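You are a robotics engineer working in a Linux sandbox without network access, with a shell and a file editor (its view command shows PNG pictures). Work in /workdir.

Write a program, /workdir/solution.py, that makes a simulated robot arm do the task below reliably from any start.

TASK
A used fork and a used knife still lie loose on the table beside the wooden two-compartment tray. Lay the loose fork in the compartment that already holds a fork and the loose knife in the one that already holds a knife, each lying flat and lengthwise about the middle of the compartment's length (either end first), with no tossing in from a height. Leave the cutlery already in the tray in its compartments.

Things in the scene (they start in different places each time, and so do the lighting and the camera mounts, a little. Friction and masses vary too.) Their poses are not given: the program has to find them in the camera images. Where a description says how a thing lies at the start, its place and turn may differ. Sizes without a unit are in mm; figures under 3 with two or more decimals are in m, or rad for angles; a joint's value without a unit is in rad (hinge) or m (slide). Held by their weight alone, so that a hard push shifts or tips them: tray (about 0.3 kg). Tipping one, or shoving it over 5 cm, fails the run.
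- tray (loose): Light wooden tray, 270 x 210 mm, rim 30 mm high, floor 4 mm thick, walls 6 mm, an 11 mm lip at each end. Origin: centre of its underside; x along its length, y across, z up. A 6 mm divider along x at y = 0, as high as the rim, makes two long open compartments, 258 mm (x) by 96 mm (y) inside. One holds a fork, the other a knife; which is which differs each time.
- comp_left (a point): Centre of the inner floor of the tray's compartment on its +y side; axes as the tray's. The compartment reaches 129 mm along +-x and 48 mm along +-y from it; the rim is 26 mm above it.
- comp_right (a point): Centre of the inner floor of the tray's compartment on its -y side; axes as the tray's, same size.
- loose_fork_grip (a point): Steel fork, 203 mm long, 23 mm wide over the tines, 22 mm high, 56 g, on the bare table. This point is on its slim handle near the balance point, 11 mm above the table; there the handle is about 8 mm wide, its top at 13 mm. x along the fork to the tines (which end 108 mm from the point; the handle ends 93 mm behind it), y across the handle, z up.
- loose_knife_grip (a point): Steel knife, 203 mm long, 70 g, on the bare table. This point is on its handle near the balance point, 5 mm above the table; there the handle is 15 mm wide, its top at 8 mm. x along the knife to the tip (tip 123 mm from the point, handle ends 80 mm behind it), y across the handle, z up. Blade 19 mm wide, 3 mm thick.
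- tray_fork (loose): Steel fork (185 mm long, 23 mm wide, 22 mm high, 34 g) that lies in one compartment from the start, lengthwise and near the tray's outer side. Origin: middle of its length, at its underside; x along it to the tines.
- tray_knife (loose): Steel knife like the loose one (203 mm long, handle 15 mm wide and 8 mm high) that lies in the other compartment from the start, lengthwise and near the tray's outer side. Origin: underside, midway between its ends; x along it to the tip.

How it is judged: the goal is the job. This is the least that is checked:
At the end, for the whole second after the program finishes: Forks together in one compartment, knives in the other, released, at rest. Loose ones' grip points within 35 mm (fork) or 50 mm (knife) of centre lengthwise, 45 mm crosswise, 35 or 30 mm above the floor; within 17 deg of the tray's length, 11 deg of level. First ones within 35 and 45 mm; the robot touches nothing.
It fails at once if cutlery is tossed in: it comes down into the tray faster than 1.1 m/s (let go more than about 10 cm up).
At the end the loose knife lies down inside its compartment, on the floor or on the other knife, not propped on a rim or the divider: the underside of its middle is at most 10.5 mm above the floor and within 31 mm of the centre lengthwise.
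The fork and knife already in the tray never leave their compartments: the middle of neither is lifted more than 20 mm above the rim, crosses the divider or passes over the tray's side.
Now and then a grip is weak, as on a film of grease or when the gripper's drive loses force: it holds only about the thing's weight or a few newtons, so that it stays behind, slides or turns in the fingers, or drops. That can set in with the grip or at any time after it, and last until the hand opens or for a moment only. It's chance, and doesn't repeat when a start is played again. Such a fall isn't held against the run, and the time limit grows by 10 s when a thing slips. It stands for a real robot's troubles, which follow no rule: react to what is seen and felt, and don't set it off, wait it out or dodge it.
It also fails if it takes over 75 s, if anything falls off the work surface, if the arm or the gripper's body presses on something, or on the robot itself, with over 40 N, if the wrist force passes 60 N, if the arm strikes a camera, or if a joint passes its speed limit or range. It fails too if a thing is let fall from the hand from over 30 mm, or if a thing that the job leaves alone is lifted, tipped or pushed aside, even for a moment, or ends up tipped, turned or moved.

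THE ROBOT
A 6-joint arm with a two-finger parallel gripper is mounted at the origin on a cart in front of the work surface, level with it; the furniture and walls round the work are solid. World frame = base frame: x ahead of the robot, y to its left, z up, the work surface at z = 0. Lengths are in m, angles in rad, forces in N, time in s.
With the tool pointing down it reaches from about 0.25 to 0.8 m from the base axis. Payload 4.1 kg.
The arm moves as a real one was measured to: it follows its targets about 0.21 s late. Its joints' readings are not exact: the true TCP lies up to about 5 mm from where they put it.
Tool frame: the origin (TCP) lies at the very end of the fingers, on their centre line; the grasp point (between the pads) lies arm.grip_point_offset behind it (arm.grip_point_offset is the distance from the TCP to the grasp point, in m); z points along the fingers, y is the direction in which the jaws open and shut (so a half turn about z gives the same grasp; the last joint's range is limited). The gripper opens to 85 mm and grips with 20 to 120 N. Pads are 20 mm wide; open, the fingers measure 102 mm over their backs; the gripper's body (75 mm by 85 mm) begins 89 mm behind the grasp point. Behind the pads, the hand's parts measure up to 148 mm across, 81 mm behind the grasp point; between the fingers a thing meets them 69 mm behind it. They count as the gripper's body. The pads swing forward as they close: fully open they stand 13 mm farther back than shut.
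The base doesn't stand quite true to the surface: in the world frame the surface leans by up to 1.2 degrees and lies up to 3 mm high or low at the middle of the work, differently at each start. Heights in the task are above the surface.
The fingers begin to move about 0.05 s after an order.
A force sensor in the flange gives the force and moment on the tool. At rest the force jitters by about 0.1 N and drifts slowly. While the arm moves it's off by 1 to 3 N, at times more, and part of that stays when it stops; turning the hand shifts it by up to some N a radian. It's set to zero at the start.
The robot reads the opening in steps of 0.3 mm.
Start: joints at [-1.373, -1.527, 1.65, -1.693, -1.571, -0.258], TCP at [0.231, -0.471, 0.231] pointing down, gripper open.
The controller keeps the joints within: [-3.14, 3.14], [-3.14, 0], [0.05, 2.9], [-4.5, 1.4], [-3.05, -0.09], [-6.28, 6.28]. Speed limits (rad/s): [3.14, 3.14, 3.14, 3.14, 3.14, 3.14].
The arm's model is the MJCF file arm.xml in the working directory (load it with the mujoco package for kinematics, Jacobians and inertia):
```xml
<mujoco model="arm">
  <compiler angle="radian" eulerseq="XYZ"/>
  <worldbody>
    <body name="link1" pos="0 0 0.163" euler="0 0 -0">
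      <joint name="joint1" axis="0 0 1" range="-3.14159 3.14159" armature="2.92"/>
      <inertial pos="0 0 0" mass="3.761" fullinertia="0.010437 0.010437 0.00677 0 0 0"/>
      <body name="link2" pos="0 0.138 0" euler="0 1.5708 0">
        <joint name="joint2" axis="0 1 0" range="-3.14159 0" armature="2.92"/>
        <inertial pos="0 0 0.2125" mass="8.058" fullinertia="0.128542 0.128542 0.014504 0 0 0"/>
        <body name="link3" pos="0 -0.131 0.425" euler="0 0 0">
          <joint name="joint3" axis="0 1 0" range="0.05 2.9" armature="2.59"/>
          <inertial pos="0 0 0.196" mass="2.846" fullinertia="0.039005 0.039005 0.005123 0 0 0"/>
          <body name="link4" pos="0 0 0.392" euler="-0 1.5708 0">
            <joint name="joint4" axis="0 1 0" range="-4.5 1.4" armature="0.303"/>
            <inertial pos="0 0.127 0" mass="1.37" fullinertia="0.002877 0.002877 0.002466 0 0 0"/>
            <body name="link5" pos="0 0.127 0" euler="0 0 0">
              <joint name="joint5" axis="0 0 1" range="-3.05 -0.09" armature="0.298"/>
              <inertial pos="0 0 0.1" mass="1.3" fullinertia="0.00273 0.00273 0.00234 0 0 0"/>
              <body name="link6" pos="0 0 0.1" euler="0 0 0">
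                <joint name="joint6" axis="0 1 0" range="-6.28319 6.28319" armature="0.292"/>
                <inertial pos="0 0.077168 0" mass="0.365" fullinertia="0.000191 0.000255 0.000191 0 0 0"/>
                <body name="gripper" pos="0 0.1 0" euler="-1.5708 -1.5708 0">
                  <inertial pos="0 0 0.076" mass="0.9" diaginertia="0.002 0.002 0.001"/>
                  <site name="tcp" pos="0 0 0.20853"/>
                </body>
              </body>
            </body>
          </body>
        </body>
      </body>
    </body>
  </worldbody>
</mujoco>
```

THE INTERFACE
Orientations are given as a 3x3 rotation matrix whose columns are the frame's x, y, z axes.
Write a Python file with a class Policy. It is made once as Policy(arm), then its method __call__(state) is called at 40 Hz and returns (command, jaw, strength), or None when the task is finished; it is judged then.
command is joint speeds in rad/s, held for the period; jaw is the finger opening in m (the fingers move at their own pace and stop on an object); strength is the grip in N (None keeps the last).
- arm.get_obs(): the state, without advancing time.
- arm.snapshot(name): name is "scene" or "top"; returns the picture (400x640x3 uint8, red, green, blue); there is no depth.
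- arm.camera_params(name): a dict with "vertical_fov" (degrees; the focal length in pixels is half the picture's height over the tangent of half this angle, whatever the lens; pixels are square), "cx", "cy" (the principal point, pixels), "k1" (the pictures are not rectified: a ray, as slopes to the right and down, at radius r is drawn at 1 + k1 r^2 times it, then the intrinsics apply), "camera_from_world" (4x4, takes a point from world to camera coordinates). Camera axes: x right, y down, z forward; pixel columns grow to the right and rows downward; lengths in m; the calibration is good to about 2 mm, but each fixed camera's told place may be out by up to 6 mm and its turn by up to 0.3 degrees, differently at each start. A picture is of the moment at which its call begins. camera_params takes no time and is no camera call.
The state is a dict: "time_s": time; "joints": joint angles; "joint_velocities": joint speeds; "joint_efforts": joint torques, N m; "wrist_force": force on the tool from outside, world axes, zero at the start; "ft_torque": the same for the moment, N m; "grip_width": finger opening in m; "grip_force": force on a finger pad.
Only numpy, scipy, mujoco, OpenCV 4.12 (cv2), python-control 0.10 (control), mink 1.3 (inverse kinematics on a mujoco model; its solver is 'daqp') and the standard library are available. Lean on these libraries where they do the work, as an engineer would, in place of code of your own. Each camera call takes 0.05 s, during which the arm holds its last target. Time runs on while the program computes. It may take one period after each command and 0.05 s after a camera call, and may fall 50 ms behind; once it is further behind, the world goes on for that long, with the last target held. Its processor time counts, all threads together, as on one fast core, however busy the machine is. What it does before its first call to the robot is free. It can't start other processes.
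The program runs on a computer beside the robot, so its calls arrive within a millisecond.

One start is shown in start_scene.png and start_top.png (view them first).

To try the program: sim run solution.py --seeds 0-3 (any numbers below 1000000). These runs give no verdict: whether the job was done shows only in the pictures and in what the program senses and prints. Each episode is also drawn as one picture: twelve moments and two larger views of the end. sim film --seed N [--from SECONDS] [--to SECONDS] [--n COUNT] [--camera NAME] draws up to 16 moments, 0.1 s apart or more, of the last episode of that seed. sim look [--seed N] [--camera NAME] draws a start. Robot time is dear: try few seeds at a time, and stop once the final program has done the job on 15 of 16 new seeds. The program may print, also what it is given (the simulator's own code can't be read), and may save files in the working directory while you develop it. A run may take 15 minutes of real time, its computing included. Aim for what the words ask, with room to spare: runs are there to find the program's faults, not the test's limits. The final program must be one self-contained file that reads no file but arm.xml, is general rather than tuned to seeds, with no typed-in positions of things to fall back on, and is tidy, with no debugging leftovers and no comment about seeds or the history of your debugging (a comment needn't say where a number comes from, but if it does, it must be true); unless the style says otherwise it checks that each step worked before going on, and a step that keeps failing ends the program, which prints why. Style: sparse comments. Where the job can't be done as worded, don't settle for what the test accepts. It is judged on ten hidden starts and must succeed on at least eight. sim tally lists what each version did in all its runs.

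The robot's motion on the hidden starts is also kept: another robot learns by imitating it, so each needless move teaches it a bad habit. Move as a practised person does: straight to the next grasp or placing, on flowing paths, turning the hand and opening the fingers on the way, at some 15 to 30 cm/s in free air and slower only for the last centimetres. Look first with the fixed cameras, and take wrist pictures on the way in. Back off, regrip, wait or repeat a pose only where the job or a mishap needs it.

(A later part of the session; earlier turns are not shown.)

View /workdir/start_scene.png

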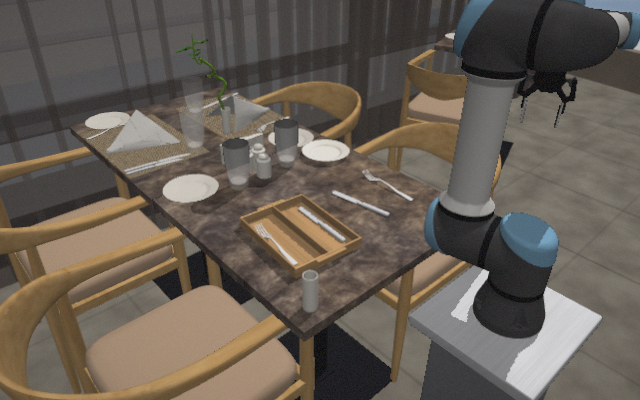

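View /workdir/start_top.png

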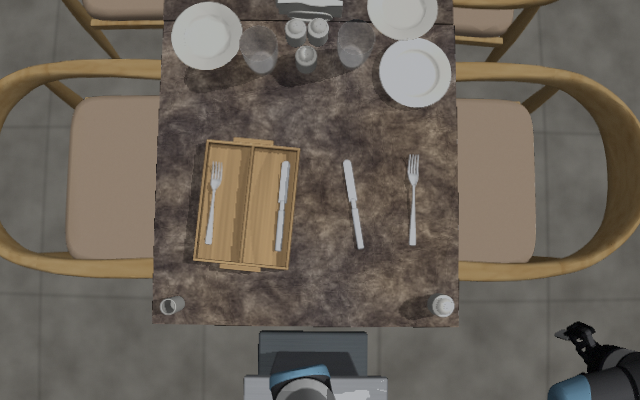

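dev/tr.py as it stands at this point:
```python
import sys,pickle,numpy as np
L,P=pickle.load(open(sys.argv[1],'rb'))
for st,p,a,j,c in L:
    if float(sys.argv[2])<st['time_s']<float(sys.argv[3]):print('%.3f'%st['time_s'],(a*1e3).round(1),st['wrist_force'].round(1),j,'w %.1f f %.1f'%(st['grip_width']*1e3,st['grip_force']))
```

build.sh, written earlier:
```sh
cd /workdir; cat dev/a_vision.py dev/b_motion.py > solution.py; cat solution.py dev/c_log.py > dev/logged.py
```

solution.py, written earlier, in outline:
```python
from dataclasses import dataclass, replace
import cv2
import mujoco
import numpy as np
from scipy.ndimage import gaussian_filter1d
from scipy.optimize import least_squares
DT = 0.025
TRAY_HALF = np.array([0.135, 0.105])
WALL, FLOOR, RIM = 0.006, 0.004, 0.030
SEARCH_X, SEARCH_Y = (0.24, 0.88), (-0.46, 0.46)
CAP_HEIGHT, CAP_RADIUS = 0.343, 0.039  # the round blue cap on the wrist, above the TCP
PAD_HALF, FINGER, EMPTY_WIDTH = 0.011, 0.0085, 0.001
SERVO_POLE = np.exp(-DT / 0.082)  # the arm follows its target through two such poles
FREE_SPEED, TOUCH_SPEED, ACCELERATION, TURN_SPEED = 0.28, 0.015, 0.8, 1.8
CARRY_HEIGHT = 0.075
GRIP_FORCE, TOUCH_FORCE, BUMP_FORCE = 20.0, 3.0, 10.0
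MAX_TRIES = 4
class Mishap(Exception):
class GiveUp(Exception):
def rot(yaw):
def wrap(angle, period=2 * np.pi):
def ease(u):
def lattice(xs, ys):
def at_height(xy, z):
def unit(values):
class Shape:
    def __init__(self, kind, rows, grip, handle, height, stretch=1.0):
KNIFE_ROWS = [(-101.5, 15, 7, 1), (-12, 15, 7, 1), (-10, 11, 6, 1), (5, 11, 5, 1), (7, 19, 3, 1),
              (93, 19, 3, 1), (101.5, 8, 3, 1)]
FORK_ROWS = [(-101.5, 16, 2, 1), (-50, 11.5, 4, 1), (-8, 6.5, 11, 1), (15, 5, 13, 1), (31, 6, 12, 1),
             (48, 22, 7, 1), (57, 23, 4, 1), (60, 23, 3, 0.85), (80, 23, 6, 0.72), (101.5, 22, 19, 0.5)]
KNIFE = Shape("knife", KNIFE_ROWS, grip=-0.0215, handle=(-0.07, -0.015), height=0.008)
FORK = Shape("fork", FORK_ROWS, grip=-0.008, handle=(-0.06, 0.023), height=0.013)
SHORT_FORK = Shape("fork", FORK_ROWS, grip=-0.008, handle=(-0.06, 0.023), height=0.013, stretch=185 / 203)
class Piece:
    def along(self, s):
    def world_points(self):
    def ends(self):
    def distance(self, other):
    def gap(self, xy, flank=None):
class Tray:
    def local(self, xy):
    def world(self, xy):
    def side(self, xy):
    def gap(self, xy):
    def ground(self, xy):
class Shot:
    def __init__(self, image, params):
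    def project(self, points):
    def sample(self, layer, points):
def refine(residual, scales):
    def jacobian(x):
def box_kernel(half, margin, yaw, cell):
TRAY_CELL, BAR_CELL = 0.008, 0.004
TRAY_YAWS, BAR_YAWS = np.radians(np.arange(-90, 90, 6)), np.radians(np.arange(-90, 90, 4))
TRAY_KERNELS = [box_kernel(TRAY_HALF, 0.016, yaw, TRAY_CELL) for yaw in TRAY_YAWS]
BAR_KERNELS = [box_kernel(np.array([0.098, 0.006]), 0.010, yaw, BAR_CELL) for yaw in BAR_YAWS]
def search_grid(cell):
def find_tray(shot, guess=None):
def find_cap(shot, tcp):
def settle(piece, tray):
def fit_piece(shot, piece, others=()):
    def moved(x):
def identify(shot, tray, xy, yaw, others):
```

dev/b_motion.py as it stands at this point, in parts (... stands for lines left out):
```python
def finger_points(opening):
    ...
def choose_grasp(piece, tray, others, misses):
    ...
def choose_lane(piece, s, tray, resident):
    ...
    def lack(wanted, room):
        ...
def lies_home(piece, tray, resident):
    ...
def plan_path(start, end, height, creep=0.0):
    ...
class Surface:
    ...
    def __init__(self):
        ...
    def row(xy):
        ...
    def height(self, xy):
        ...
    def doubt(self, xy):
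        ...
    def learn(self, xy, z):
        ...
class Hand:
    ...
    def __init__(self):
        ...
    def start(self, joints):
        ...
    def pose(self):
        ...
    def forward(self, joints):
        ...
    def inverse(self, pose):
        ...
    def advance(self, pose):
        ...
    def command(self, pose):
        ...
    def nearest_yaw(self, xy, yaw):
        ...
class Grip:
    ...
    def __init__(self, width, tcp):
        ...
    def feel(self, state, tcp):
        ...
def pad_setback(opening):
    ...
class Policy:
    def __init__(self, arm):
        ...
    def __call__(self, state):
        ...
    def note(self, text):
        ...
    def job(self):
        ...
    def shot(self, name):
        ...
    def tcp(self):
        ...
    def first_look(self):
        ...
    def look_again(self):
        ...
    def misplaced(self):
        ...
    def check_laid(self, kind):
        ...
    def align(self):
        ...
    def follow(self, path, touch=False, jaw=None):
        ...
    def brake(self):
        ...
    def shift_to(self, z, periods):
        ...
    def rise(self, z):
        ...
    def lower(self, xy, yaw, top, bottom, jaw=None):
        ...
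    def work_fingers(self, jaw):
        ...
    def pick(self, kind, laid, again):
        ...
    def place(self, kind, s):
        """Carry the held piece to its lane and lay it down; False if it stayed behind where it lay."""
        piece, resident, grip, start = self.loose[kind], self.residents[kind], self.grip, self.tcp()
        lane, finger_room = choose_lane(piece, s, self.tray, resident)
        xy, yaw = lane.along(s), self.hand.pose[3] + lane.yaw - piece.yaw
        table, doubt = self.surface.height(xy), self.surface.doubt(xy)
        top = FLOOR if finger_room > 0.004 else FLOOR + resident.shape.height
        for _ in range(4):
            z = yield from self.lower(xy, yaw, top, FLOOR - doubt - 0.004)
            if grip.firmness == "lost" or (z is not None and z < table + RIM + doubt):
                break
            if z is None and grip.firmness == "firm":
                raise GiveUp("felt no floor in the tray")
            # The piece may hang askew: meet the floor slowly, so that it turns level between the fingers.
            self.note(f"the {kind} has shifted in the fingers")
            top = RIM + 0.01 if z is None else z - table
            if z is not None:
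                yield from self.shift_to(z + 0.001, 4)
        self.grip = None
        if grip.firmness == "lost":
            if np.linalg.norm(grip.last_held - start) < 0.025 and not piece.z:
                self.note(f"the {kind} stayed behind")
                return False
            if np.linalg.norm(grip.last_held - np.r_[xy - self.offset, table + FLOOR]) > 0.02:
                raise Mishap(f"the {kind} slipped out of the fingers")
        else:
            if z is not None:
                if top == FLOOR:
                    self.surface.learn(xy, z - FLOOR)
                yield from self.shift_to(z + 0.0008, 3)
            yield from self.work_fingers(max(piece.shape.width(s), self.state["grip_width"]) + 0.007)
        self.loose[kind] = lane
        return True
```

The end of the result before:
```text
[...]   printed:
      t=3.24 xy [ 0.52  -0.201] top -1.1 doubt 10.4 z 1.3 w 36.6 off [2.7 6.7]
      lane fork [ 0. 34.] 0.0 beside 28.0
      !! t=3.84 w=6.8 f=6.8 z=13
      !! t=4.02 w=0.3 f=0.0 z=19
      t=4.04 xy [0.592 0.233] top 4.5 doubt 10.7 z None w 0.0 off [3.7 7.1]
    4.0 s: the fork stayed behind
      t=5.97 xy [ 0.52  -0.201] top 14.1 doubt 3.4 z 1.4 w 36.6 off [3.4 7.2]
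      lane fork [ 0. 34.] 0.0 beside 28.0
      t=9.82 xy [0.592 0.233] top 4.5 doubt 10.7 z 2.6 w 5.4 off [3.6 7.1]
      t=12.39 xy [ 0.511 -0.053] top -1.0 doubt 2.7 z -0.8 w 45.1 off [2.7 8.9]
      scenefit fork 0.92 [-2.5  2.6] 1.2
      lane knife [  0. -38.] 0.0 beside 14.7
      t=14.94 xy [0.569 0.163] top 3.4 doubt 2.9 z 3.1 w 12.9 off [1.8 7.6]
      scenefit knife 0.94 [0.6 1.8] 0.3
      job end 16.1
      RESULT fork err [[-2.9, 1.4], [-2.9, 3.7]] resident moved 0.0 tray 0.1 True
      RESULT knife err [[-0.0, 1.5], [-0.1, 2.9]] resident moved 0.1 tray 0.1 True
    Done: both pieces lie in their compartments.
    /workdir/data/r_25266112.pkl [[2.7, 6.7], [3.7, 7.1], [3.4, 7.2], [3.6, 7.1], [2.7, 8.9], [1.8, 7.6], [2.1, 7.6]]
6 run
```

```bash
cd /workdir; python dev/tr.py data/r_25241854.pkl 11.9 13.0 | awk 'NR%2==0'; python - <<'E'
import sys,pickle,numpy as np,cv2
import solution as S
L,P=pickle.load(open('data/r_25241854.pkl','rb'));T=[p for p in P if p[1]=='top'];O=[]
tr=S.Tray(*T[-1][5])
for p in(T[0],T[-1]):
    s=S.Shot(p[2],p[3]);g=tr.world(S.lattice(np.arange(-.14,.14,.0005),np.arange(-.11,.11,.0005)));O.append(s.sample(p[2],S.at_height(g,.008))[...,::-1])
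cv2.imwrite('pics/r.png',np.hstack(O))
E
```

View /workdir/pics/r.png

```text
11.942 [622.5 250.   12.6] [ 2.3  1.9 -0.7] 0.0 w 12.9 f 22.4
11.992 [622.5 250.   11.8] [ 2.2  1.8 -0.5] 0.0 w 12.9 f 22.4
12.042 [622.5 250.   11. ] [ 1.9  1.9 -0.3] 0.0 w 12.9 f 22.4
12.092 [622.5 250.   10.3] [ 2.   1.9 -0.3] 0.0 w 12.9 f 22.4
12.142 [622.5 250.    9.5] [ 2.2  1.9 -0.3] 0.0 w 12.9 f 22.4
12.192 [622.5 250.    8.8] [ 2.   2.  -0.3] 0.0 w 12.9 f 22.4
12.242 [622.5 250.    8. ] [ 2.   2.  -0.2] 0.0 w 12.9 f 22.4
12.292 [622.5 250.    7.3] [ 2.1  1.9 -0.2] 0.0 w 12.9 f 22.4
12.342 [622.5 250.    6.5] [ 2.   1.6 -0.4] 0.0 w 12.9 f 22.4
12.392 [622.5 250.    5.8] [ 2.   1.6 -0.3] 0.0 w 12.9 f 22.4
12.442 [622.5 250.    5. ] [ 1.9  1.7 -0.3] 0.0 w 12.9 f 22.4
12.492 [622.5 250.    4.3] [ 2.3  1.7 -0.3] 0.0 w 12.9 f 22.4
12.542 [622.5 250.    3.5] [ 2.3  1.6 -0.3] 0.0 w 12.9 f 22.4
12.592 [622.6 250.    3. ] [0.6 1.3 7.9] 0.0 w 12.9 f 23.0
12.642 [623.  250.1   2.9] [-1.2  1.1 15.1] 0.0 w 12.9 f 23.7
12.692 [622.8 250.1   3.4] [ 2.3  1.6 -1.8] 0.022 w 12.9 f 22.4
12.792 [622.7 250.    3.9] [ 2.4  1.4 -0.1] 0.022 w 21.4 f 0.0
12.842 [622.6 250.    3.8] [2.3 1.4 0.1] 0.022 w 22.0 f 0.0
12.892 [622.6 250.    3.8] [2.6 1.5 0. ] 0.022 w 22.0 f 0.0
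12.942 [622.6 250.    3.8] [2.5 1.4 0.1] 0.022 w 22.0 f 0.0
12.992 [622.5 250.    4.3] [ 2.6  1.5 -0.4] 0.022 w 22.0 f 0.0
```

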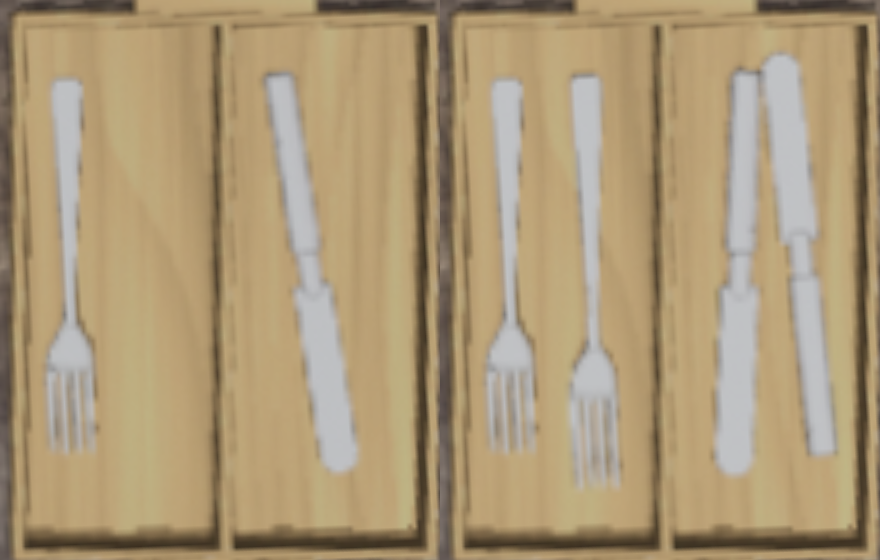

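```bash
cd /workdir; python - <<'E'
p='/workdir/dev/b_motion.py';s=open(p).read()
s=s.replace('''            yield from self.work_fingers(max(piece.shape.width(s), self.state["grip_width"]) + 0.007)
''','''            play = np.clip(2 * finger_room, 0.0045, 0.009) if grip.firmness == "firm" else 0.009
            yield from self.work_fingers(self.state["grip_width"] + play)
''')
open(p,'w').write(s)
E
cat > dev/d_drop.py <<'E'
_L=Policy
class Policy(_L):
    # test only: drops the fork once and loosens the knife once, to exercise the recovery
    fired=None
    def tamper(s,st,r):
        if s.fired is None:
            s.fired={};s.until=0;s.rng=np.random.default_rng(int(s.tray.xy[0]*1e5));s.at={k:s.rng.uniform(-.125,.0) for k in s.loose}
            if abs(s.at['fork']+.118)>.008:s.at={k:s.rng.uniform(-.19,-.11) for k in s.loose}
            s.soft=s.rng.choice(['fork','knife']) if abs(s.at['fork']+.118)>.008 else None
        if s.grip:
            k='fork' if s.grip.width<.009 else 'knife';y=s.tray.local(s.tcp()[:2])[1]
            if k not in s.fired and y>min(s.at[k],s.tray.side(s.residents[k].xy)*.05-.035):
                s.fired[k]=1;soft=k==s.soft;s.until=st['time_s']+(.3 if soft else .1);s.j=s.grip.width+.0021 if soft else .02;print('  LOOSEN' if soft else '  DROP',k,round(y,3))
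        return (r[0],s.j,r[2]) if st['time_s']<s.until else r
E
sh dev/build.sh; sim run dev/drop.py --seeds 15 | grep -v drawn;  sim run dev/drop.py --seeds 22-25 | grep -v drawn
```

```text
seed 15: ran (25.88 s, 0.86 s of it while the program computed)
  peaks (forces smoothed over 0.04 s; joint_speed as a share of its limit): {'wrist_N': 21.92, 'joint_speed': 0.25}
  printed:
      seen [('knife', [-0.0, -75.0], 1, 4, 0.98), ('fork', [1.0, 76.0], -1, 4, 0.97), ('knife', [6.0, -426.0], 2, 0, 0.97), ('fork', [78.0, -281.0], 4, 0, 0.97)]
      t=3.91 xy [ 0.508 -0.213] top -2.2 doubt 10.6 z -10.2 w 45.1 off [-0.3  4.1]
      lane knife [ -0. -38.] 0.0 beside 13.4
      DROP knife -0.082
      !! t=6.21 w=15.6 f=0.0 z=52
      !! t=6.26 w=19.7 f=0.0 z=50
      t=6.31 xy [0.555 0.173] top 1.7 doubt 9.4 z None w 17.6 off [0.5 5.4]
    6.3 s: the knife has shifted in the fingers
      !! t=6.51 w=0.0 f=0.0 z=54
      t=6.63 xy [0.555 0.173] top 37.7 doubt 9.4 z None w 0.0 off [0.5 5.4]
    6.6 s: the knife slipped out of the fingers
      seen [('knife', [-0.0, -76.0], 1, 4, 0.98), ('fork', [1.0, 76.0], -1, 4, 0.97), ('fork', [78.0, -281.0], 4, 0, 0.97), ('knife', [1.0, -25.0], -7, 4, 0.97)]
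      t=11.36 xy [ 0.612 -0.081] top -6.5 doubt 5.2 z -7.1 w 36.6 off [0.5 5.4]
      lane fork [-0. 34.] 0.0 beside 24.9
      DROP fork -0.122
      !! t=13.01 w=8.1 f=0.2 z=73
      t=13.11 xy [0.578 0.242] top 1.9 doubt 8.6 z None w 17.3 off [-0.3  5.9]
    13.1 s: the fork has shifted in the fingers
      !! t=13.26 w=0.0 f=0.0 z=76
      t=13.43 xy [0.578 0.242] top 37.9 doubt 8.6 z None w 0.0 off [-0.3  5.9]
    13.4 s: the fork slipped out of the fingers
      seen [('fork', [1.0, 76.0], -1, 4, 0.97), ('fork', [23.0, -51.0], -1, 4, 0.96), ('knife', [1.0, -21.0], 5, 4, 0.94), ('knife', [-1.0, -76.0], -1, 4, 0.93)]
      grasp [-28.   16.9   1.3]
      t=19.57 xy [0.569 0.159] top 27.2 doubt 7.1 z 1.7 w 16.9 off [-0.3  5.9]
      lane fork [-0. 35.] 0.0 beside 21.6
      t=21.48 xy [0.558 0.246] top 2.5 doubt 4.0 z 4.1 w 5.8 off [-2.   5.4]
      scenefit fork 0.92 [2.7 0.7] 0.3
      job end 22.6
      seen [('knife', [-1.0, -76.0], -1, 4, 0.98), ('fork', [1.0, 37.0], 1, 4, 0.98), ('fork', [1.0, 76.0], -1, 4, 0.97), ('knife', [0.0, -21.0], 5, 4, 0.97)]
      RESULT fork err [[1.2, 0.1], [1.2, 3.0]] resident moved 0.3 tray 0.3 True
      RESULT knife err [[0.1, -0.6], [0.0, 0.2]] resident moved 0.6 tray 0.3 True
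    Done: both pieces lie in their compartments.
    /workdir/data/r_25338249.pkl [[-0.3, 4.1], [0.5, 5.4], [-0.3, 5.9], [-2.0, 5.4], [-1.7, 5.8]]
1 run
seed 22: ran (25.11 s, 0.68 s of it while the program computed)
  peaks (forces smoothed over 0.04 s; joint_speed as a share of its limit): {'wrist_N': 37.96, 'joint_speed': 0.41}
  printed:
      seen [('knife', [8.0, -47.0], 166, 4, 0.97), ('fork', [-80.0, -342.0], 5, 0, 0.96), ('knife', [-126.0, -183.0], 17, 0, 0.95), ('fork', [20.0, 39.0], 9, 4, 0.94)]
      t=3.59 xy [ 0.504 -0.164] top -1.1 doubt 9.9 z -3.2 w 36.6 off [-3.2  1.2]
      lane fork [ 0. 73.] 2.0 beside 20.0
      LOOSEN fork -0.14
      !! t=5.37 w=7.1 f=6.2 z=74
      !! t=5.52 w=7.5 f=3.5 z=74
      t=5.57 xy [0.566 0.254] top 3.4 doubt 10.9 z None w 7.5 off [-2.7  1.2]
    5.6 s: the fork has shifted in the fingers
      t=10.17 xy [0.566 0.254] top 39.4 doubt 10.9 z -0.0 w 5.4 off [-2.7  1.2]
      t=12.97 xy [ 0.439 -0.013] top -3.8 doubt 5.6 z -4.4 w 45.1 off [-3.4  0.4]
      scenefit fork 0.92 [-1.8 -1.2] 0.5
      lane knife [-10. -75.] -6.0 beside 6.4
      DROP knife -0.143
      !! t=14.29 w=15.6 f=0.0 z=72
      t=14.39 xy [0.549 0.108] top 2.4 doubt 5.7 z None w 17.6 off [-4.  1.]
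    14.4 s: the knife has shifted in the fingers
      !! t=14.52 w=0.3 f=0.0 z=74
      t=14.72 xy [0.549 0.108] top 38.4 doubt 5.7 z None w 0.0 off [-4.  1.]
    14.7 s: the knife slipped out of the fingers
      seen [('knife', [7.0, -48.0], 166, 4, 0.98), ('knife', [-39.0, -151.0], -1, 0, 0.97), ('fork', [19.0, 38.0], 9, 4, 0.95), ('fork', [-3.0, 72.0], 3, 4, 0.94)]
      t=18.73 xy [0.523 0.031] top -4.0 doubt 4.1 z -5.4 w 45.1 off [-4.  1.]
      lane knife [-10. -75.] -6.0 beside 5.6
      t=20.85 xy [0.55 0.11] top 1.1 doubt 4.0 z 1.2 w 12.9 off [-4.1  0.4]
      scenefit knife 0.89 [0.5 1. ] -1.3
      job end 21.9
      seen [('knife', [7.0, -48.0], 166, 4, 0.98), ('fork', [19.0, 39.0], 9, 4, 0.95), ('fork', [-3.0, 72.0], 3, 4, 0.94), ('knife', [-10.0, -74.0], -6, 4, 0.85)]
      RESULT knife err [[-0.1, 1.1], [-0.2, 0.7]] resident moved 0.1 tray 0.1 True
      RESULT fork err [[0.0, 0.0], [0.0, -0.0]] resident moved 0.0 tray 0.1 True
    Done: both pieces lie in their compartments.
    /workdir/data/r_25372001.pkl [[-3.2, 1.2], [-2.7, 1.2], [-3.4, 0.4], [-4.0, 1.0], [-4.1, 0.4], [-4.3, 0.1]]
seed 23: ran (20.72 s, 0.79 s of it while the program computed)
  peaks (forces smoothed over 0.04 s; joint_speed as a share of its limit): {'wrist_N': 24.33, 'joint_speed': 0.25}
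  printed:
      seen [('knife', [3.0, 78.0], 0, 4, 0.98), ('knife', [55.0, -407.0], -10, 0, 0.97), ('fork', [4.0, -77.0], -1, 4, 0.97), ('fork', [7.0, -271.0], 8, 0, 0.95)]
      t=3.31 xy [ 0.569 -0.214] top -2.2 doubt 10.5 z 1.1 w 45.1 off [-0.9  0. ]
      lane knife [ 0. 38.] 0.0 beside 15.2
      DROP knife -0.143
      !! t=5.26 w=15.6 f=0.0 z=76
      t=5.46 xy [0.568 0.231] top 4.6 doubt 10.6 z None w 2.7 off [-0.2  0.2]
    5.5 s: the knife has shifted in the fingers
      !! t=5.51 w=0.0 f=0.0 z=76
      t=5.68 xy [0.568 0.231] top 40.6 doubt 10.6 z None w 0.0 off [-0.2  0.2]
    5.7 s: the knife slipped out of the fingers
      seen [('knife', [4.0, 78.0], 0, 4, 0.98), ('knife', [8.0, -36.0], -3, 4, 0.97), ('fork', [4.0, -77.0], -1, 4, 0.96), ('fork', [7.0, -271.0], 8, 0, 0.95)]
      grasp [-21.5  33.    6.1]
      t=10.34 xy [0.567 0.158] top 4.3 doubt 9.1 z 2.6 w 32.9 off [-0.2  0.2]
      lane knife [-0. 38.] 0.0 beside 15.2
      t=12.29 xy [0.567 0.231] top 2.8 doubt 3.9 z 3.7 w 13.2 off [-1.5 -1.1]
      t=14.94 xy [ 0.551 -0.079] top 0.8 doubt 2.8 z 0.6 w 36.6 off [-0.7 -0.7]
      scenefit knife 0.93 [0.1 2.4] -1.1
      lane fork [  0. -34.] 0.0 beside 25.8
      DROP fork -0.116
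      !! t=16.57 w=8.1 f=0.2 z=69
      t=16.67 xy [0.572 0.158] top 3.9 doubt 2.5 z None w 19.7 off [-1.3  0.3]
    16.7 s: the fork has shifted in the fingers
      !! t=16.77 w=6.4 f=0.0 z=70
      t=17.02 xy [0.572 0.158] top 39.9 doubt 2.5 z None w 0.0 off [-1.3  0.3]
    17.0 s: the fork slipped out of the fingers
      seen [('knife', [4.0, 78.0], 0, 4, 0.98), ('knife', [1.0, 40.0], 0, 4, 0.97), ('fork', [8.0, -81.0], 1, 4, 0.96), ('fork', [-3.0, -28.0], 3, 4, 0.94)]
      job end 18.8
      seen [('knife', [4.0, 78.0], 0, 4, 0.98), ('knife', [1.0, 40.0], 0, 4, 0.97), ('fork', [8.0, -81.0], 1, 4, 0.96), ('fork', [-3.0, -28.0], 3, 4, 0.94)]
      RESULT fork err [[0.1, 0.0], [0.1, 0.0]] resident moved 0.0 tray 0.1 True
      RESULT knife err [[-0.0, 0.0], [-0.0, -0.0]] resident moved 0.0 tray 0.1 True
    Done: both pieces lie in their compartments.
    /workdir/data/r_25366981.pkl [[-0.9, 0.0], [-0.2, 0.2], [-1.5, -1.1], [-0.7, -0.7], [-1.3, 0.3]]
seed 24: ran (22.19 s, 0.87 s of it while the program computed)
  peaks (forces smoothed over 0.04 s; joint_speed as a share of its limit): {'wrist_N': 31.64, 'joint_speed': 0.25}
  printed:
      seen [('fork', [6.0, -76.0], -1, 4, 0.97), ('knife', [-6.0, -401.0], 4, 0, 0.97), ('knife', [4.0, 78.0], 0, 4, 0.96), ('fork', [-46.0, -240.0], -16, 0, 0.94)]
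      t=3.76 xy [ 0.517 -0.216] top -2.2 doubt 10.6 z -7.3 w 45.1 off [-4.  11.3]
      lane knife [-0. 38.] 0.0 beside 15.3
      DROP knife -0.084
      !! t=5.98 w=15.6 f=0.0 z=73
      !! t=6.01 w=18.6 f=0.0 z=72
      t=6.08 xy [0.521 0.225] top 2.9 doubt 10.6 z None w 17.6 off [-4.  11.5]
    6.1 s: the knife has shifted in the fingers
      !! t=6.26 w=0.0 f=0.0 z=76
      t=6.41 xy [0.521 0.225] top 38.9 doubt 10.6 z None w 0.0 off [-4.  11.5]
    6.4 s: the knife slipped out of the fingers
      seen [('fork', [6.0, -76.0], -1, 4, 0.97), ('knife', [-0.0, -27.0], 4, 4, 0.97), ('knife', [4.0, 78.0], 0, 4, 0.96), ('fork', [-46.0, -240.0], -16, 0, 0.94)]
      grasp [-21.5  23.    4. ]
      t=12.20 xy [0.521 0.159] top 28.4 doubt 9.1 z 4.9 w 23.1 off [-4.  11.5]
      lane knife [-0. 38.] 0.0 beside 15.3
      t=14.03 xy [0.521 0.225] top 5.6 doubt 3.8 z 7.3 w 13.2 off [-7.8  9.3]
      t=16.55 xy [ 0.491 -0.051] top -3.2 doubt 2.8 z -3.8 w 36.6 off [-7.6  9.1]
      scenefit knife 0.94 [3.3 2.6] -1.2
      lane fork [  0. -34.] 0.0 beside 23.9
      DROP fork -0.109
      !! t=18.15 w=8.1 f=0.1 z=66
      t=18.25 xy [0.535 0.153] top 5.3 doubt 2.6 z None w 17.3 off [-6.4 10.8]
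    18.2 s: the fork has shifted in the fingers
      !! t=18.25 w=17.3 f=0.0 z=65
      !! t=18.50 w=0.0 f=0.0 z=69
      t=18.57 xy [0.535 0.153] top 41.3 doubt 2.6 z None w 0.0 off [-6.4 10.8]
    18.6 s: the fork slipped out of the fingers
      seen [('fork', [6.0, -75.0], 0, 4, 0.98), ('fork', [-8.0, -43.0], -1, 4, 0.97), ('knife', [3.0, 40.0], 1, 4, 0.96), ('knife', [3.0, 78.0], 0, 4, 0.96)]
      job end 20.2
      seen [('fork', [6.0, -75.0], 0, 4, 0.98), ('fork', [-8.0, -43.0], -1, 4, 0.97), ('knife', [3.0, 40.0], 1, 4, 0.96), ('knife', [3.0, 78.0], 0, 4, 0.96)]
      RESULT fork err [[-0.0, -0.0], [-0.0, -0.0]] resident moved 0.0 tray 0.1 True
      RESULT knife err [[-0.1, -0.0], [-0.1, -0.1]] resident moved 0.0 tray 0.1 True
    Done: both pieces lie in their compartments.
    /workdir/data/r_25367984.pkl [[-4.0, 11.3], [-4.0, 11.5], [-7.8, 9.3], [-7.6, 9.1], [-6.4, 10.8]]
seed 25: ran (41.41 s, 1.93 s of it while the program computed)
  peaks (forces smoothed over 0.04 s; joint_speed as a share of its limit): {'wrist_N': 28.06, 'joint_speed': 0.32}
  printed:
      seen [('knife', [-10.0, 76.0], 1, 4, 0.97), ('knife', [-70.0, -385.0], -167, 0, 0.97), ('fork', [-122.0, -251.0], 9, 0, 0.97), ('fork', [23.0, -60.0], 11, 4, 0.92)]
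      t=3.56 xy [ 0.559 -0.225] top -2.2 doubt 10.7 z -2.8 w 45.1 off [-3.   3.4]
      lane knife [-0. 37.] 0.0 beside 12.8
      LOOSEN knife -0.115
      !! t=5.56 w=14.6 f=5.8 z=75
      t=5.66 xy [0.645 0.189] top 3.9 doubt 10.1 z None w 14.9 off [-2.9  3.2]
    5.7 s: the knife has shifted in the fingers
      !! t=5.76 w=14.9 f=0.1 z=76
      !! t=6.01 w=0.0 f=0.0 z=90
      t=6.16 xy [0.645 0.189] top 39.9 doubt 10.1 z None w 0.0 off [-2.9  3.2]
    6.2 s: the knife slipped out of the fingers
      seen [('knife', [-9.0, 76.0], 1, 4, 0.97), ('fork', [-122.0, -251.0], 9, 0, 0.97), ('fork', [23.0, -60.0], 11, 4, 0.88)]
      seen [('knife', [-9.0, 76.0], 1, 4, 0.97), ('fork', [-121.0, -251.0], 9, 0, 0.97), ('fork', [23.0, -60.0], 11, 4, 0.88)]
      t=12.23 xy [ 0.484 -0.094] top -1.5 doubt 4.9 z -1.0 w 36.6 off [-2.9  3.2]
      lane fork [  0. -25.] 2.0 beside 21.8
      DROP fork -0.133
      !! t=13.76 w=8.1 f=0.2 z=75
      t=13.86 xy [0.613 0.128] top 4.3 doubt 7.5 z None w 17.3 off [-4.7  2.8]
    13.9 s: the fork has shifted in the fingers
      !! t=14.01 w=0.0 f=0.0 z=77
      t=14.18 xy [0.613 0.128] top 40.3 doubt 7.5 z None w 0.0 off [-4.7  2.8]
    14.2 s: the fork slipped out of the fingers
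      seen [('knife', [-9.0, 76.0], 1, 4, 0.97), ('fork', [23.0, -60.0], 12, 4, 0.92), ('knife', [-29.0, -50.0], -166, 4, 0.78), ('fork', [-25.0, -72.0], -4, 4, 0.7)]
      grasp [-8.  14.5 -7.8]
      t=20.20 xy [0.587 0.082] top 30.5 doubt 6.3 z 6.5 w 14.6 off [-4.7  2.8]
      lane fork [-10. -26.] 2.0 beside 22.7
      t=22.45 xy [0.603 0.127] top 6.2 doubt 3.7 z 0.9 w 5.8 off [-6.5  1.6]
      grasp [-21.5  23.   -4.6]
      t=24.88 xy [0.612 0.108] top 29.3 doubt 2.8 z 18.5 w 23.1 off [-7.1  1.5]
      scenefit fork 0.74 [ 7.9 -5. ] -1.6
    25.5 s: the fingers closed to 0 mm, which is not the knife
      seen [('knife', [-9.0, 76.0], 1, 4, 0.97), ('fork', [23.0, -62.0], 13, 4, 0.93), ('fork', [-13.0, -25.0], 4, 4, 0.92), ('knife', [-25.0, -53.0], -163, 4, 0.72)]
      grasp [-31.5  23.   -3.2]
      t=30.89 xy [0.626 0.108] top 29.3 doubt 2.9 z 19.4 w 23.1 off [-6.7  1.6]
    31.5 s: the fingers closed to 0 mm, which is not the knife
      seen [('knife', [-10.0, 76.0], 1, 4, 0.97), ('fork', [23.0, -62.0], 13, 4, 0.93), ('fork', [-13.0, -24.0], 4, 4, 0.84), ('knife', [-26.0, -53.0], -163, 4, 0.79)]
      grasp [-46.5  23.   -5. ]
      t=36.91 xy [0.64  0.113] top 29.2 doubt 3.1 z 20.2 w 23.1 off [-6.7  1.8]
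    37.5 s: the fingers closed to 0 mm, which is not the knife
      seen [('knife', [-10.0, 76.0], 1, 4, 0.97), ('fork', [23.0, -62.0], 13, 4, 0.93), ('fork', [-13.0, -24.0], 4, 4, 0.85), ('knife', [-26.0, -53.0], -163, 4, 0.79)]
    Stopped: the knife is not in place after 4 tries.
    /workdir/data/r_25393413.pkl [[-3.0, 3.4], [-2.9, 3.2], [-4.7, 2.8], [-6.5, 1.6], [-7.1, 1.5], [-7.0, 1.6], [-6.7, 1.6], [-6.8, 1.8], [-6.7, 1.8], [-6.8, 1.9], [-6.7, 1.9]]
4 run
```

```bash
cd /workdir; python - <<'E'
import sys,pickle,numpy as np,cv2
import solution as S
L,P=pickle.load(open('data/r_25393413.pkl','rb'));T=[p for p in P if p[1]=='top' and p[4][2]>.18];O=[]
tr=S.Tray(*T[-1][5])
for p in(T[0],T[1],T[3],T[4]):
    s=S.Shot(p[2],p[3]);g=tr.world(S.lattice(np.arange(-.15,.15,.0005),np.arange(-.12,.11,.0005)));O.append(s.sample(p[2],S.at_height(g,.008))[...,::-1])
cv2.imwrite('pics/r.png',np.hstack(O))
E
python dev/tr.py data/r_25372001.pkl 9.5 10.35 | tail -22
```

View /workdir/pics/r.png

```text
9.767 [569.3 253.1   5.9] [ 0.8 -0.4  1.6] 0.0 w 5.4 f 21.4
9.792 [569.3 253.1   5.5] [ 0.8 -0.7  1.4] 0.0 w 5.4 f 21.4
9.817 [569.3 253.1   5.1] [ 0.6 -0.6  1.6] 0.0 w 5.4 f 21.4
9.842 [569.3 253.1   4.8] [ 1.  -0.6  1.6] 0.0 w 5.4 f 21.4
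9.867 [569.3 253.1   4.4] [ 0.9 -0.2  1.5] 0.0 w 5.4 f 21.4
9.892 [569.3 253.1   4. ] [ 1.1 -0.5  1.7] 0.0 w 5.4 f 21.4
9.917 [569.3 253.1   3.6] [ 1.2 -0.5  1.7] 0.0 w 5.4 f 21.4
9.942 [569.3 253.1   3.3] [ 1.1 -0.5  1.5] 0.0 w 5.4 f 21.5
9.967 [569.3 253.1   2.9] [ 1.2 -0.8  1.4] 0.0 w 5.4 f 21.5
9.992 [569.3 253.1   2.5] [ 1.3 -0.9  1.5] 0.0 w 5.4 f 21.5
10.017 [569.3 253.1   2.1] [ 1.3 -0.8  1.6] 0.0 w 5.4 f 21.5
10.042 [569.3 253.1   1.8] [ 0.9 -0.6  2.1] 0.0 w 5.4 f 21.5
10.067 [569.3 253.1   1.4] [ 1.2 -0.7  1.8] 0.0 w 5.4 f 21.5
10.092 [569.3 253.1   1. ] [ 1.5 -0.5  1.5] 0.0 w 5.4 f 21.5
10.117 [569.3 253.1   0.6] [ 1.3 -0.4  1.7] 0.0 w 5.4 f 21.5
10.142 [5.693e+02 2.531e+02 3.000e-01] [ 1.3 -0.6  1.5] 0.0 w 5.4 f 21.5
10.167 [569.4 253.1  -0. ] [-1.5 -0.9 10.9] 0.0 w 5.4 f 22.3
10.192 [ 5.696e+02  2.532e+02 -1.000e-01] [-2.  -0.9 14.4] 0.0 w 5.4 f 22.6
10.217 [ 5.697e+02  2.532e+02 -2.000e-01] [-2.7 -0.9 17.3] 0.0 w 5.4 f 22.8
10.242 [569.7 253.2   0. ] [1.3 0.  5.3] 0.014424 w 5.4 f 21.9
10.267 [5.695e+02 2.532e+02 4.000e-01] [ 1.5 -0.5 -0.2] 0.014424 w 5.4 f 21.4
10.292 [569.4 253.1   0.9] [ 1.3 -0.7  1.4] 0.014424 w 5.4 f 21.4
```

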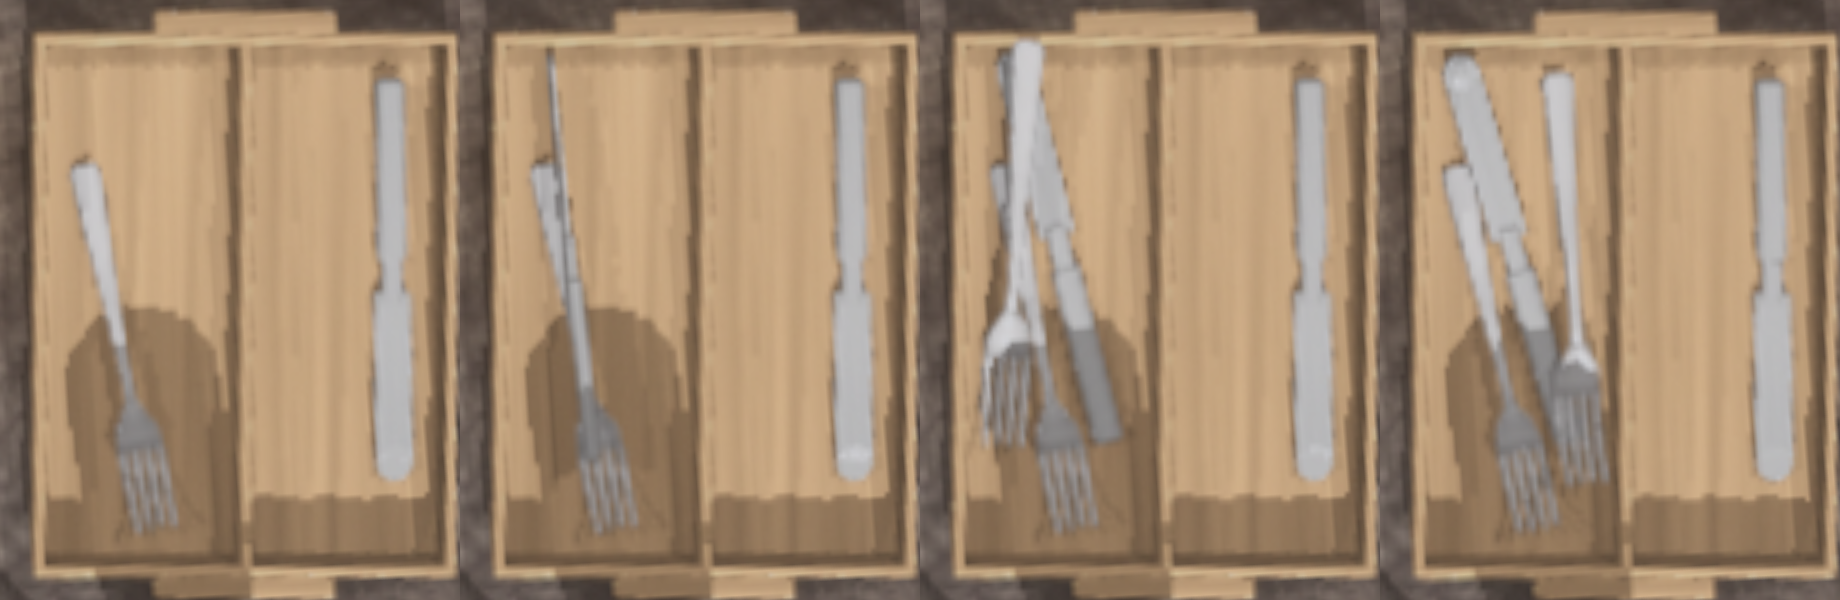

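```bash
cd /workdir; python - <<'E'
import pickle,numpy as np,glob
for f in sorted(glob.glob('data/r_*'))[-12:]:
    L,P=pickle.load(open(f,'rb'));F=np.array([l[0]['wrist_force'] for l in L]);n=np.linalg.norm(F,axis=1);t=np.array([l[0]['time_s'] for l in L])
    pk=[i for i in range(3,len(n)-3) if n[i]>12 and n[i]==n[i-3:i+4].max()]
    # noise of the contact signal away from contacts
    J=np.array([F[i,2]-np.median(F[i-9:i-2,2]) for i in range(9,len(F))]);z=np.array([l[1][2] for l in L]);dz=-np.diff(z)[8:]
    ok=np.ones(len(J),bool)
    for i in pk: ok[max(0,i-9-4):i-9+14]=False
    cr=ok&(dz>1e-4)&(dz<.001);fa=ok&(dz>=.001)
    print(f[-12:],[(round(float(t[i]),1),int(n[i])) for i in pk],'noise creep %.1f fast %.1f'%(J[cr].max(),J[fa].max()))
E
python - <<'E'
import pickle,numpy as np
L,P=pickle.load(open('/workdir/data/r_25372001.pkl','rb'));n=[np.linalg.norm(l[0]['wrist_force']) for l in L];i=int(np.argmax(n))
for st,p,a,j,c in L[i-8:i+8]:print('%.3f'%st['time_s'],(p*1e3).round(1)[:3],(a*1e3).round(1),st['wrist_force'].round(1),j,st['grip_width'])
E
```

```text
25127516.pkl [(4.0, 36), (4.3, 12), (11.6, 24), (18.4, 22), (24.0, 21), (29.5, 21)] noise creep 1.7 fast 2.9
25236935.pkl [(3.8, 27), (6.9, 19), (9.2, 24), (11.9, 14)] noise creep 1.3 fast 2.0
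25240958.pkl [(3.8, 28), (7.5, 15), (10.1, 28), (12.7, 21)] noise creep 1.4 fast 1.7
25241337.pkl [(3.5, 35), (6.9, 13), (9.2, 21), (12.4, 14)] noise creep 0.9 fast 1.7
25241854.pkl [(3.7, 37), (6.4, 15), (9.0, 18), (12.6, 15)] noise creep 1.5 fast 2.1
25254251.pkl [(3.3, 28), (6.8, 20), (9.2, 32), (12.1, 18)] noise creep 1.3 fast 1.7
25266112.pkl [(3.3, 27), (6.0, 24), (9.9, 13), (12.4, 30), (15.0, 14)] noise creep 1.3 fast 2.5
25338249.pkl [(4.0, 31), (11.4, 30), (19.6, 23), (21.5, 15)] noise creep 1.2 fast 2.7
25366981.pkl [(3.4, 24), (10.4, 22), (12.3, 17), (15.0, 33)] noise creep 1.7 fast 1.8
25367984.pkl [(3.8, 26), (12.2, 21), (12.4, 13), (14.1, 20), (16.6, 41)] noise creep 1.5 fast 1.4
25372001.pkl [(3.6, 35), (10.2, 17), (13.0, 52), (18.8, 29), (20.9, 18)] noise creep 1.8 fast 1.8
25393413.pkl [(3.6, 27), (12.3, 39), (20.2, 12), (22.5, 19)] noise creep 2.7 fast 2.2
12.817 [442.4 -13.4  -3.6] [442.4 -13.4  -2.2] [ 1.6 -0.5  0.3] 0.045 0.045087
12.842 [442.4 -13.4  -3.9] [442.4 -13.4  -2.6] [ 1.5 -0.4  0. ] 0.045 0.045087
12.867 [442.4 -13.4  -4.3] [442.4 -13.4  -3. ] [ 1.4 -0.1  0.4] 0.045 0.045087
12.892 [442.4 -13.4  -4.7] [442.4 -13.4  -3.4] [ 1.4 -0.3  0.5] 0.045 0.045087
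12.917 [442.4 -13.4  -5.1] [442.4 -13.4  -3.7] [ 1.5 -0.4  0.3] 0.045 0.045087
12.942 [442.4 -13.4  -5.4] [442.4 -13.4  -4.1] [ 1.6 -0.4  0.4] 0.045 0.045087
12.967 [442.4 -13.4  -4.7] [442.5 -13.5  -4.4] [-6.5  1.3 21.6] 0.045 0.045087
12.992 [442.4 -13.4  -3.2] [442.6 -13.6  -4.5] [-14.6   3.7  38.7] 0.045 0.045087
13.017 [442.4 -13.4  -1.7] [442.6 -13.6  -4.6] [-19.    4.3  48.6] 0.045 0.045087
13.042 [442.4 -13.4  -1. ] [442.5 -13.5  -4.3] [-4.8  2.2 11.2] 0.045 0.045087
13.067 [442.4 -13.4  -1. ] [442.3 -13.4  -3.5] [ 0.9 -0.6 -1.8] 0.0 0.045087
13.142 [442.4 -13.4  -1. ] [442.7 -13.5  -0.6] [ 1.3 -0.6  0.8] 0.0 0.045087
13.167 [442.4 -13.4  -1. ] [442.8 -13.5  -0.6] [ 1.6 -0.3  0.3] 0.0 0.045087
13.242 [442.4 -13.4  -1. ] [442.5 -13.4  -1.6] [ 1.4 -0.9 -0.3] 0.0 0.035256
13.267 [442.4 -13.4  -1. ] [442.4 -13.4  -1.7] [ 1.4 -0.4 -0.1] 0.0 0.031527
13.292 [442.4 -13.4  -1. ] [442.4 -13.4  -1.7] [ 1.3 -0.3  0.1] 0.0 0.027798
```

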